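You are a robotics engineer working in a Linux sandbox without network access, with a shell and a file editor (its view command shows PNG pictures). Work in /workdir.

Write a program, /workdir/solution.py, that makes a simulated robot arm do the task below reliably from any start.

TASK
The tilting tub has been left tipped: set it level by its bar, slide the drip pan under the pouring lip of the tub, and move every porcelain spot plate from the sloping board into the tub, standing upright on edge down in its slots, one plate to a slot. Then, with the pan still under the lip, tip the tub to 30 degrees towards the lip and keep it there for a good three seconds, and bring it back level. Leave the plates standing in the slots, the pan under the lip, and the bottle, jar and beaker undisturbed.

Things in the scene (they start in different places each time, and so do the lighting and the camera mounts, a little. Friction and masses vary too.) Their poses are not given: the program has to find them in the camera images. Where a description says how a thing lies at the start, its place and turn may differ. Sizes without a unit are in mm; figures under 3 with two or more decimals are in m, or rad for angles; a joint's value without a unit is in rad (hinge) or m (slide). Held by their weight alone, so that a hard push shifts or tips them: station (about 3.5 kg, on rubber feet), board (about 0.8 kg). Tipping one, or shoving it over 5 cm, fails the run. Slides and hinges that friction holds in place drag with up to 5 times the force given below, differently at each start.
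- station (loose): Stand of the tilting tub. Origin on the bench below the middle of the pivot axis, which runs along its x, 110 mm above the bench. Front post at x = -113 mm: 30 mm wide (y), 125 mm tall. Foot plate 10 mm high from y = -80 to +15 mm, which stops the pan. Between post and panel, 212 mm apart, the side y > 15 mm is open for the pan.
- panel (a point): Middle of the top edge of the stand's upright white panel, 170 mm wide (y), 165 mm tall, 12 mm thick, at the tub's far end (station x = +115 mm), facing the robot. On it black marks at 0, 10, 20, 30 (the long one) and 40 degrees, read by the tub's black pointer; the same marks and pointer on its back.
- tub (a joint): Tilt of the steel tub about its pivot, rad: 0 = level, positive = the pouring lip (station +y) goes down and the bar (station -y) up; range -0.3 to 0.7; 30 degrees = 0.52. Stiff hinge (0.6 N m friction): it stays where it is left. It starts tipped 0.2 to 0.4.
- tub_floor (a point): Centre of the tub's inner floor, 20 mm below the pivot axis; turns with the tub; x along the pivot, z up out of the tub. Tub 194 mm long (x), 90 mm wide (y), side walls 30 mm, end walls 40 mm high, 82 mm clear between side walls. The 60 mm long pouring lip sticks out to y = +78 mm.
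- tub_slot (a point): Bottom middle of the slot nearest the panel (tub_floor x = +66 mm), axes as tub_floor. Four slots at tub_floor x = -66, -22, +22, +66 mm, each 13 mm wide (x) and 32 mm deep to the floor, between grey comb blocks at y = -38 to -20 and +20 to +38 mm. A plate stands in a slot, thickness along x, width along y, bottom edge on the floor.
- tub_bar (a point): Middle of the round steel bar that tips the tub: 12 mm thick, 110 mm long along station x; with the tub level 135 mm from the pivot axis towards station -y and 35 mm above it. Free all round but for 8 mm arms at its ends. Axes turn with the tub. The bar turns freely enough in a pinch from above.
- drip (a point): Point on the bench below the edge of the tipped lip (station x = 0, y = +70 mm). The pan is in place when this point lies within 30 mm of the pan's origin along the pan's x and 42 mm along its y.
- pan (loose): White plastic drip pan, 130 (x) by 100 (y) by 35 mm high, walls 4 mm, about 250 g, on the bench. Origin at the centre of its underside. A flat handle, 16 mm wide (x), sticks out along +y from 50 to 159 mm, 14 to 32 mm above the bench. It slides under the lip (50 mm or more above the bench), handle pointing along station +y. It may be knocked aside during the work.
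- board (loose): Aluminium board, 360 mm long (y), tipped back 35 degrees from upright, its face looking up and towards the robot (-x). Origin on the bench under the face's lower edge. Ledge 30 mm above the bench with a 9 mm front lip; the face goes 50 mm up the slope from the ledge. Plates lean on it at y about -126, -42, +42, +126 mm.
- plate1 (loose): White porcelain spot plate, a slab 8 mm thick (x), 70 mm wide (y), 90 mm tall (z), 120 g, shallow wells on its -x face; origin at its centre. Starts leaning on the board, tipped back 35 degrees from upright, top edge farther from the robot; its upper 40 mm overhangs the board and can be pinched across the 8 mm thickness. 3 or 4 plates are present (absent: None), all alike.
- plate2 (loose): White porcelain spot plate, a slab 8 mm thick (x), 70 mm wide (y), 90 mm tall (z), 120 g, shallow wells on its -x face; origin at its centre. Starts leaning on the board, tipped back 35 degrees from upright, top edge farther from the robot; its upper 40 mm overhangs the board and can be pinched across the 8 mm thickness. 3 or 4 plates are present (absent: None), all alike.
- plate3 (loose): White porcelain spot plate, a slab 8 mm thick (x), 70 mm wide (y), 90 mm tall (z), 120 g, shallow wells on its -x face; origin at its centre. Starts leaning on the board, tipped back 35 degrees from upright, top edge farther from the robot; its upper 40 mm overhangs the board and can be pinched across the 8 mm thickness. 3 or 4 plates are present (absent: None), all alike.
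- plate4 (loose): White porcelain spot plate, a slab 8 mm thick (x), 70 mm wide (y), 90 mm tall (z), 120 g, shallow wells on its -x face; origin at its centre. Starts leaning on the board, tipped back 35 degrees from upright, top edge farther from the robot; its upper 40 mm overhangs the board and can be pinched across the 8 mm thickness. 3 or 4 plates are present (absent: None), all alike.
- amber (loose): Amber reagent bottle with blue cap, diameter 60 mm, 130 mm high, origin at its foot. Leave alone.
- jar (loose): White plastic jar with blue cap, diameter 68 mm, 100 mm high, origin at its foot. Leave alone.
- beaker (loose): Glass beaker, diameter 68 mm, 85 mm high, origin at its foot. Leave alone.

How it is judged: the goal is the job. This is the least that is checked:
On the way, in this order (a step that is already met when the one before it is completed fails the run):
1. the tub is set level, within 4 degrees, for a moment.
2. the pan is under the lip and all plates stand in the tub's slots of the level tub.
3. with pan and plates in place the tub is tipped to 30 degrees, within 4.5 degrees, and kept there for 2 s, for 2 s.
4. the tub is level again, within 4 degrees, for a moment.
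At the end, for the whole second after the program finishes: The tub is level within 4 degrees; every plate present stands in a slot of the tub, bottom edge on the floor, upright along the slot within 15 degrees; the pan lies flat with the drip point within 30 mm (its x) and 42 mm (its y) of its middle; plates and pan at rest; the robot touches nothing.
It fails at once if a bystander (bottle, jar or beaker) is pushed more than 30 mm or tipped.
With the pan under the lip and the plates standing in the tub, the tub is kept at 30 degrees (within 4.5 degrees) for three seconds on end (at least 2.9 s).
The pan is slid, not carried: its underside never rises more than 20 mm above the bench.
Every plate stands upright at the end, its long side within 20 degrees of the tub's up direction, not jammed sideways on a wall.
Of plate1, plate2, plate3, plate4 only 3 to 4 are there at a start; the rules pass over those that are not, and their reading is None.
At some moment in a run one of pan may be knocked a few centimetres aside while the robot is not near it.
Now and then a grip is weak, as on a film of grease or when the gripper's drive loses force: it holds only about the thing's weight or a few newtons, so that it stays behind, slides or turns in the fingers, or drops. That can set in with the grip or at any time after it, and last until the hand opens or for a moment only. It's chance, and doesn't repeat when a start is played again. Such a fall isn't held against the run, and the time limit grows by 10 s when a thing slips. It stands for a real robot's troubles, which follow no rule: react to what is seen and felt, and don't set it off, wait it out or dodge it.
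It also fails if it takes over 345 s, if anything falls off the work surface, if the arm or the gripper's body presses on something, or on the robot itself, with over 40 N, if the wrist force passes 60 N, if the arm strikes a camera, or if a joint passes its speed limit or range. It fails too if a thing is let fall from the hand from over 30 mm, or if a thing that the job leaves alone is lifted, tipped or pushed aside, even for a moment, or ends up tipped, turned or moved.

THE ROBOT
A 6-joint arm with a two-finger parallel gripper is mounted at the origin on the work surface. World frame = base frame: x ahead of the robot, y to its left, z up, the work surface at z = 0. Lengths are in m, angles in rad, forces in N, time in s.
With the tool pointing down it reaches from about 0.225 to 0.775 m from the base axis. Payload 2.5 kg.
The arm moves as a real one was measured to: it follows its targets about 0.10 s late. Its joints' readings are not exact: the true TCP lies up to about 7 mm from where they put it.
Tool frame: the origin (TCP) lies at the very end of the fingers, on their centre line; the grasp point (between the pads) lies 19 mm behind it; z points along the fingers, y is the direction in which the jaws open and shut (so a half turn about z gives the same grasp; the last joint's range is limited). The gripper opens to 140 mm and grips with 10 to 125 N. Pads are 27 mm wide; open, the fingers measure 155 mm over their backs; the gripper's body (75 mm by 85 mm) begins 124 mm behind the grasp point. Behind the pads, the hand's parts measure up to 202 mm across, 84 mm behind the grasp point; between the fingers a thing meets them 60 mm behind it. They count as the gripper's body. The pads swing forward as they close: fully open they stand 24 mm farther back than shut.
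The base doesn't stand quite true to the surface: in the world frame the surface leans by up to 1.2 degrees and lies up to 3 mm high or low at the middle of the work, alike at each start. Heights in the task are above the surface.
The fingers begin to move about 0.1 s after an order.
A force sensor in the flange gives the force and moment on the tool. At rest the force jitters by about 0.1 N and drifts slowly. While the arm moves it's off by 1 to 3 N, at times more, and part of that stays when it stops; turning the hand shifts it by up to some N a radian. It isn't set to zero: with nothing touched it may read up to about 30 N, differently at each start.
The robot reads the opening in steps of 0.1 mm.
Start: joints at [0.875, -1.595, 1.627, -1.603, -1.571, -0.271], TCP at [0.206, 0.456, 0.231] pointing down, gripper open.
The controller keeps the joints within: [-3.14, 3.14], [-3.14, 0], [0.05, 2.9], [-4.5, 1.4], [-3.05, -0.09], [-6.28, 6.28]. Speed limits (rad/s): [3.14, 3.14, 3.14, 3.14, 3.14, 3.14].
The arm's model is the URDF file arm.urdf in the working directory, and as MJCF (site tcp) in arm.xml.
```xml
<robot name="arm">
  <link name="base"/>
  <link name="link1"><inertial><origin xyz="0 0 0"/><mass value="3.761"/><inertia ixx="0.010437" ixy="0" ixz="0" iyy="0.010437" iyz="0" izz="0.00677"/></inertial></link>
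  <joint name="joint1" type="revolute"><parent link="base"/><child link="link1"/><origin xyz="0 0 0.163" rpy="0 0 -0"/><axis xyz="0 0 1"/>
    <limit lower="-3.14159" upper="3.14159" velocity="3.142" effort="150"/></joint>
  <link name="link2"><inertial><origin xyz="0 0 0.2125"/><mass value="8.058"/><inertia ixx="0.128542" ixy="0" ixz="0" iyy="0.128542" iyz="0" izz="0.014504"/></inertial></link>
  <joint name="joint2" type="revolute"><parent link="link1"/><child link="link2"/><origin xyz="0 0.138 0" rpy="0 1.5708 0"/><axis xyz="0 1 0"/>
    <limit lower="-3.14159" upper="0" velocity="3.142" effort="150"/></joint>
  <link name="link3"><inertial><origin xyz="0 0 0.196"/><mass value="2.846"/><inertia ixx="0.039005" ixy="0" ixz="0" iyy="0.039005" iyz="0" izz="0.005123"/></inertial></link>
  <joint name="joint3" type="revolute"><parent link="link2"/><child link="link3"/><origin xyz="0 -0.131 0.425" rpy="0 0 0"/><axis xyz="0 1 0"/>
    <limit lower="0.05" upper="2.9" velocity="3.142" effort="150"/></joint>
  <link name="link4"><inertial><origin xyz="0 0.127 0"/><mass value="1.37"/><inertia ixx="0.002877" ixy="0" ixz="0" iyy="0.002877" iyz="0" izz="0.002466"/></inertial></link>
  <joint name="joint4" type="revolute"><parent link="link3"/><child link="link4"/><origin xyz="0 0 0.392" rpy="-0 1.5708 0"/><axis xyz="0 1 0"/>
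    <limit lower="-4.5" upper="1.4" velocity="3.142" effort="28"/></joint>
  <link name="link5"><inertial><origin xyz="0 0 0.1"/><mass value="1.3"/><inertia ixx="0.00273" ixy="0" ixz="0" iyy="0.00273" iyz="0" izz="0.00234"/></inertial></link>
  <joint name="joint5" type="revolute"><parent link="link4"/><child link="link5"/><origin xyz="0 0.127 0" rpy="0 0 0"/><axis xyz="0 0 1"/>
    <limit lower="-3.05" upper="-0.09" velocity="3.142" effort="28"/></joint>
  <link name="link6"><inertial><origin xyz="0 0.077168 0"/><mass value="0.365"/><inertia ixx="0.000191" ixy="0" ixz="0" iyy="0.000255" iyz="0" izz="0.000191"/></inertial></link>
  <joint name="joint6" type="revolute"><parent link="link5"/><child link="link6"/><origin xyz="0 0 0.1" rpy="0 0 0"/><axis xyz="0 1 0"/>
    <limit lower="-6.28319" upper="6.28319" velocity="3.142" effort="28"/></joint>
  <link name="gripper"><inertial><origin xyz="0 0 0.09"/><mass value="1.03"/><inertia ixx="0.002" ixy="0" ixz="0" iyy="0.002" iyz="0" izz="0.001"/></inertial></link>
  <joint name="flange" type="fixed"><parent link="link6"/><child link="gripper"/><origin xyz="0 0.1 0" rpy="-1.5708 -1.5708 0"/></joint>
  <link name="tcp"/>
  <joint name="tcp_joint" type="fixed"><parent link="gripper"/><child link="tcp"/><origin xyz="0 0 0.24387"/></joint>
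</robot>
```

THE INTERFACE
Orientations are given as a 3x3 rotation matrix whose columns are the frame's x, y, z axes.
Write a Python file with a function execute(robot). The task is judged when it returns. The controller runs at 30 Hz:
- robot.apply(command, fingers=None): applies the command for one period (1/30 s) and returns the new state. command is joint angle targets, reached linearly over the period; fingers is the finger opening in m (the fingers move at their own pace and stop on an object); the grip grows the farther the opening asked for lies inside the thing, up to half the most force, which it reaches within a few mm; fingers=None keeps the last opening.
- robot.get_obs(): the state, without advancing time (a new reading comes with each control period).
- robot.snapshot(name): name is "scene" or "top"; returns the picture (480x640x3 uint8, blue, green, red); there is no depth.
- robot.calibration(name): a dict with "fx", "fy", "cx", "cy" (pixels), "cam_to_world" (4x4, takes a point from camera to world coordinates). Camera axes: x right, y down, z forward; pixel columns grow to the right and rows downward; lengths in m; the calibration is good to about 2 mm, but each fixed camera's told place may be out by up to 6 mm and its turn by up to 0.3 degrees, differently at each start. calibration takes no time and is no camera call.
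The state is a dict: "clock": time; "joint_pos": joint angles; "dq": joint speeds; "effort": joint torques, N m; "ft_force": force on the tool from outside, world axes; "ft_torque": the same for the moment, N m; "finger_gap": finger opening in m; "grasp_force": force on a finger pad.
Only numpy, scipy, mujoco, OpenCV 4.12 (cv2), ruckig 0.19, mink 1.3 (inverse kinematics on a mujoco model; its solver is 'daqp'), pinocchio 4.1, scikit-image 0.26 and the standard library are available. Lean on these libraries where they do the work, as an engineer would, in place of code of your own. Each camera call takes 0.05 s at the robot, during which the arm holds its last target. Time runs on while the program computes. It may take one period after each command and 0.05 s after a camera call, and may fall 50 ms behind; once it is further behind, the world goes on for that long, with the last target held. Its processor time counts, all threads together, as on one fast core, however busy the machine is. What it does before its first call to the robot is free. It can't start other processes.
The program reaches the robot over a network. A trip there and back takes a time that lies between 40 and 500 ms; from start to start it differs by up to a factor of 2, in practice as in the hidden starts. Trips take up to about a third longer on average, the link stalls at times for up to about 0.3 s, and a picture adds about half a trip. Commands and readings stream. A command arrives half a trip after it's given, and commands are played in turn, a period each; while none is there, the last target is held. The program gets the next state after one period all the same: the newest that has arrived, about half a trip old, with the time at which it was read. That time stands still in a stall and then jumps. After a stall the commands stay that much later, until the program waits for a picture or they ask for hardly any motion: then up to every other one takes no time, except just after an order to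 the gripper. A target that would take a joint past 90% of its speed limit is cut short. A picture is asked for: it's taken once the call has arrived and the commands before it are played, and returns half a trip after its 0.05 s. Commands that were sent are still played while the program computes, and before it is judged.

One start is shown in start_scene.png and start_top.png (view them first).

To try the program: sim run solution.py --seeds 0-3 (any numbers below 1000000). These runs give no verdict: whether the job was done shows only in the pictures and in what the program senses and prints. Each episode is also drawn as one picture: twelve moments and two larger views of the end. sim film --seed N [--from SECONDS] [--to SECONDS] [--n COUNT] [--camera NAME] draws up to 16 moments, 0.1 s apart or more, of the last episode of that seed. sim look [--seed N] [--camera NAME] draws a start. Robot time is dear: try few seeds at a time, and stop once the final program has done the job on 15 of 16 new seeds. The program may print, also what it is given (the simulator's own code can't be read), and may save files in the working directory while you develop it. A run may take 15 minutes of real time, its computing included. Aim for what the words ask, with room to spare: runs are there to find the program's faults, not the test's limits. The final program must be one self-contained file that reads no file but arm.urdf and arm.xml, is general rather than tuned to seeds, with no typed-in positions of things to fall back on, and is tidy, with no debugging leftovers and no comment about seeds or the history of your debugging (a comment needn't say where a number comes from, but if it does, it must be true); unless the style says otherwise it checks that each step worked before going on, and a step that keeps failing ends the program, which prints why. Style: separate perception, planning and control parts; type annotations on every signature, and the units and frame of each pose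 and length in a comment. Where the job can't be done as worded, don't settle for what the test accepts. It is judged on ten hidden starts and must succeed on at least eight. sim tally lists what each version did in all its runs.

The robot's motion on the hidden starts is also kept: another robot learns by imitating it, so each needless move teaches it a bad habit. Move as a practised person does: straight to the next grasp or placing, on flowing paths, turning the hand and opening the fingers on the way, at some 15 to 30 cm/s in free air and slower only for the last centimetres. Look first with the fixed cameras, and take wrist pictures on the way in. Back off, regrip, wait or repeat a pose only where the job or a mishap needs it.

View /workdir/start_scene.png

View /workdir/start_top.png

```bash
cd /workdir; ls -la; cat arm.xml; sim --help; nproc; python -V
```

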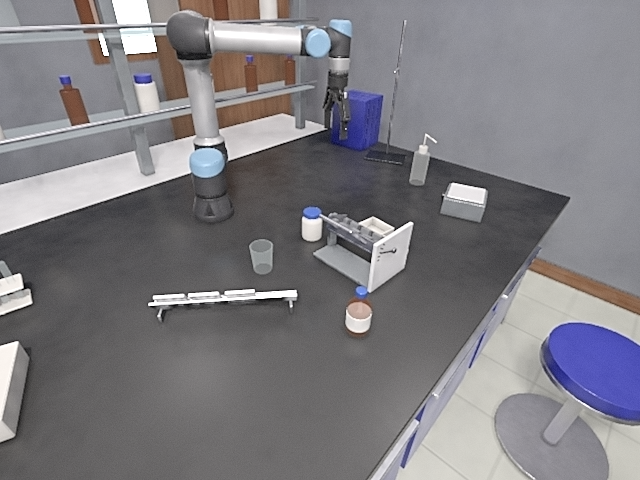

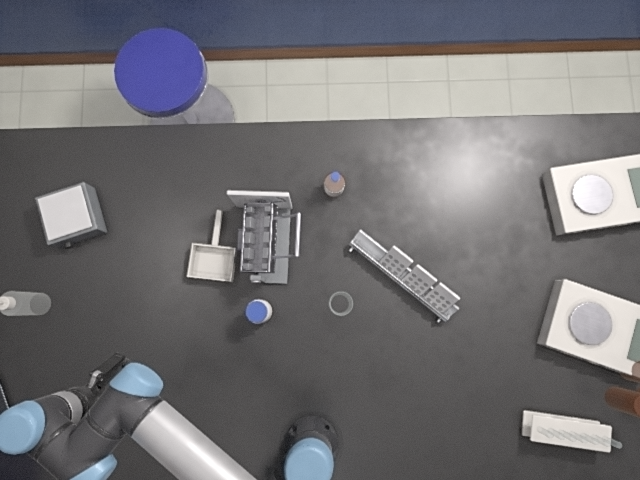

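```text
total 824
drwxr-xr-x  3 agent agent   4096 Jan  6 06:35 .
drwxr-xr-x 23 root  root    4096 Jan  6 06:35 ..
-rw-r--r--  1 agent agent   2854 Jan  1  1970 arm.urdf
-rw-r--r--  1 agent agent   1910 Jan  1  1970 arm.xml
drwxr-xr-x  2 agent agent   4096 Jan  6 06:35 pics
-rw-r--r--  1 agent agent 426864 Jan  1  1970 start_scene.png
-rw-r--r--  1 agent agent 389419 Jan  1  1970 start_top.png
<mujoco model="arm">
  <compiler angle="radian" eulerseq="XYZ"/>
  <worldbody>
    <body name="link1" pos="0 0 0.163" euler="0 0 -0">
      <joint name="joint1" axis="0 0 1" range="-3.14159 3.14159" armature="2.92"/>
      <inertial pos="0 0 0" mass="3.761" fullinertia="0.010437 0.010437 0.00677 0 0 0"/>
      <body name="link2" pos="0 0.138 0" euler="0 1.5708 0">
        <joint name="joint2" axis="0 1 0" range="-3.14159 0" armature="2.93"/>
        <inertial pos="0 0 0.2125" mass="8.058" fullinertia="0.128542 0.128542 0.014504 0 0 0"/>
        <body name="link3" pos="0 -0.131 0.425" euler="0 0 0">
          <joint name="joint3" axis="0 1 0" range="0.05 2.9" armature="2.59"/>
          <inertial pos="0 0 0.196" mass="2.846" fullinertia="0.039005 0.039005 0.005123 0 0 0"/>
          <body name="link4" pos="0 0 0.392" euler="-0 1.5708 0">
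            <joint name="joint4" axis="0 1 0" range="-4.5 1.4" armature="0.304"/>
            <inertial pos="0 0.127 0" mass="1.37" fullinertia="0.002877 0.002877 0.002466 0 0 0"/>
            <body name="link5" pos="0 0.127 0" euler="0 0 0">
              <joint name="joint5" axis="0 0 1" range="-3.05 -0.09" armature="0.299"/>
              <inertial pos="0 0 0.1" mass="1.3" fullinertia="0.00273 0.00273 0.00234 0 0 0"/>
              <body name="link6" pos="0 0 0.1" euler="0 0 0">
                <joint name="joint6" axis="0 1 0" range="-6.28319 6.28319" armature="0.292"/>
                <inertial pos="0 0.077168 0" mass="0.365" fullinertia="0.000191 0.000255 0.000191 0 0 0"/>
                <body name="gripper" pos="0 0.1 0" euler="-1.5708 -1.5708 0">
                  <inertial pos="0 0 0.090" mass="1.03" diaginertia="0.002 0.002 0.001"/>
                  <site name="tcp" pos="0 0 0.24387"/>
                </body>
              </body>
            </body>
          </body>
        </body>
      </body>
    </body>
  </worldbody>
</mujoco>usage: sim [-h] {run,look,film,tally} ...

positional arguments:
  {run,look,film,tally}

options:
  -h, --help            show this help message and exit
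4
Python 3.13.15
```

```bash
cd /workdir; for c in run look film tally; do sim $c -h; done; ls pics; cat arm.urdf | head -5; time sim look --seed 1 --camera top
```

```text
usage: sim run [-h] [--seeds SEEDS] [--film] program

positional arguments:
  program

options:
  -h, --help     show this help message and exit
  --seeds SEEDS
  --film
usage: sim look [-h] [--seed SEED] [--camera CAMERA]

options:
  -h, --help       show this help message and exit
  --seed SEED
  --camera CAMERA
usage: sim film [-h] [--seed SEED] [--from START] [--to STOP] [--n N]
                [--camera CAMERA]

options:
  -h, --help       show this help message and exit
  --seed SEED
  --from START
  --to STOP
  --n N
  --camera CAMERA
usage: sim tally [-h] [program]

positional arguments:
  program

options:
  -h, --help  show this help message and exit
<robot name="arm">
  <link name="base"/>
  <link name="link1"><inertial><origin xyz="0 0 0"/><mass value="3.761"/><inertia ixx="0.010437" ixy="0" ixz="0" iyy="0.010437" iyz="0" izz="0.00677"/></inertial></link>
  <joint name="joint1" type="revolute"><parent link="base"/><child link="link1"/><origin xyz="0 0 0.163" rpy="0 0 -0"/><axis xyz="0 0 1"/>
    <limit lower="-3.14159" upper="3.14159" velocity="3.142" effort="150"/></joint>
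picture: /workdir/pics/look_1.png

real	0m4.824s
user	0m0.047s
sys	0m0.004s
```

```bash
cd /workdir; mkdir -p data; cat > grab.py <<'E'
import numpy as np, cv2, pickle, time, os
def execute(robot):
    d={}
    for n in ("top","scene"):
        d[n]=robot.snapshot(n); d[n+"_cal"]=robot.calibration(n)
    d["obs"]=robot.get_obs()
    d["top2"]=robot.snapshot("top"); d["scene2"]=robot.snapshot("scene")
    print(d["top_cal"],d["scene_cal"],d["obs"], robot.get_obs()["clock"], os.getcwd())
    pickle.dump(d,open(f"/workdir/data/g_{time.time():.2f}.pkl","wb"))
E
time sim run grab.py --seeds 0-1; ls data pics
```

View /workdir/pics/look_1.png

```text
seed 0: ran (2.23 s)
  peaks (forces smoothed over 0.04 s; joint_speed as a share of its limit): {'wrist_N': 0.02, 'joint_speed': 0.0}
  printed:
    {'fx': 464.63617538253254, 'fy': 464.63617538253254, 'cx': 319.35106568294646, 'cy': 243.31125655223525, 'cam_to_world': array([[-0.00731973, -0.98723505,  0.15910179,  0.3757468 ],
           [-0.99988993,  0.00927931,  0.01157712, -0.05546387],
           [-0.01290569, -0.15899954, -0.9871943 ,  1.39437881],
           [ 0.        ,  0.        ,  0.        ,  1.        ]])} {'fx': 360.0700848170408, 'fy': 360.0700848170408, 'cx': 316.88906867689826, 'cy': 243.93651983640981, 'cam_to_world': array([[ 0.77168653,  0.37782577, -0.51161274,  1.07614807],
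           [ 0.63592744, -0.44597088,  0.62984622, -0.65240632],
           [ 0.00980775, -0.81139242, -0.5844195 ,  0.70754427],
           [ 0.        ,  0.        ,  0.        ,  1.        ]])} {'clock': 0.4167, 'joint_pos': array([ 0.874716, -1.5945  ,  1.627188, -1.603512, -1.570824, -0.271308]), 'dq': array([ 0.00085999,  0.00162687,  0.00083716,  0.00029317, -0.00013812,
            0.00287964]), 'effort': array([-7.03878215e-02, -2.29201967e+01, -2.37202317e+01, -2.63265897e+00,
           -1.45254013e-02, -1.99483935e-02]), 'ft_force': array([  3.79985292,   7.18336747, -12.09379522]), 'ft_torque': array([ 0.17126238, -0.21946299, -0.07543375]), 'grasp_force': 0.0, 'finger_gap': 0.13996499999999998} 0.8583 /workdir
seed 1: ran (2.3 s, 0.05 s of it while the program computed)
  peaks (forces smoothed over 0.04 s; joint_speed as a share of its limit): {'wrist_N': 0.02, 'joint_speed': 0.0}
  printed:
    {'fx': 464.63617538253254, 'fy': 464.63617538253254, 'cx': 319.35106568294646, 'cy': 243.31125655223525, 'cam_to_world': array([[-0.01992694, -0.98581596,  0.16664275,  0.35827004],
           [-0.99962301,  0.02279352,  0.01530689, -0.04519372],
           [-0.01888815, -0.1662749 , -0.98589852,  1.41561145],
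           [ 0.        ,  0.        ,  0.        ,  1.        ]])} {'fx': 360.0700848170408, 'fy': 360.0700848170408, 'cx': 316.88906867689826, 'cy': 243.93651983640981, 'cam_to_world': array([[ 0.78169918,  0.35319237, -0.51400539,  1.07888817],
           [ 0.62345277, -0.4215309 ,  0.65849703, -0.67326914],
           [ 0.01590697, -0.83520468, -0.54970912,  0.66886359],
           [ 0.        ,  0.        ,  0.        ,  1.        ]])} {'clock': 0.4417, 'joint_pos': array([ 0.874716, -1.594512,  1.6272  , -1.603488, -1.5708  , -0.27132 ]), 'dq': array([ 0.00070631,  0.00035303, -0.0003934 ,  0.00057244, -0.00094009,
            0.00234844]), 'effort': array([-3.74532086e-02, -2.29307865e+01, -2.37277720e+01, -2.55819695e+00,
           -9.96964477e-03, -2.09277753e-02]), 'ft_force': array([ 0.79997805, -7.50006429, -3.18046564]), 'ft_torque': array([-0.0764595 ,  0.02602301, -0.09167453]), 'grasp_force': 0.0, 'finger_gap': 0.13996499999999998} 0.9333 /workdir
2 run
data:
g_1799217346.33.pkl
g_1799217348.75.pkl

pics:
look_1.png

real	0m13.321s
user	0m0.035s
sys	0m0.013s
```

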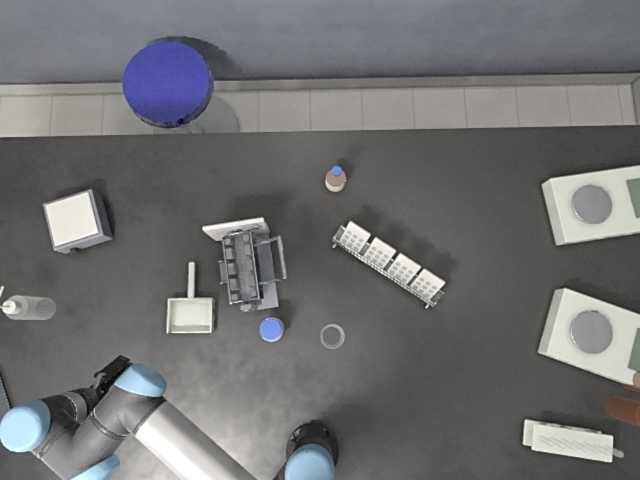

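```bash
cd /workdir; sed -i '/print(d/d' grab.py; sim run grab.py --seeds 2-19 | grep -c ran; ls data; cat > ld.py <<'E'
import glob,pickle,cv2,numpy as np
F=sorted(glob.glob('/workdir/data/g_*.pkl'))
D=[pickle.load(open(f,'rb')) for f in F]
E
python -c "
from ld import *
ims=[d['top'][130:380,130:520] for d in D]
cv2.imwrite('pics/m.png',np.vstack([np.hstack(ims[i:i+4]) for i in range(0,20,4)]))
ims=[d['scene'][150:400,110:500] for d in D]
cv2.imwrite('pics/m2.png',np.vstack([np.hstack(ims[i:i+4]) for i in range(0,20,4)]))
"
```

View /workdir/pics/m.png

View /workdir/pics/m2.png

```text
18
g_1799217346.33.pkl
g_1799217348.75.pkl
g_1799217372.79.pkl
g_1799217373.24.pkl
g_1799217373.34.pkl
g_1799217373.92.pkl
g_1799217380.24.pkl
g_1799217382.37.pkl
g_1799217383.16.pkl
g_1799217384.19.pkl
g_1799217387.43.pkl
g_1799217389.46.pkl
g_1799217391.35.pkl
g_1799217391.92.pkl
g_1799217394.68.pkl
g_1799217396.65.pkl
g_1799217399.58.pkl
g_1799217399.64.pkl
g_1799217402.01.pkl
g_1799217403.60.pkl
```

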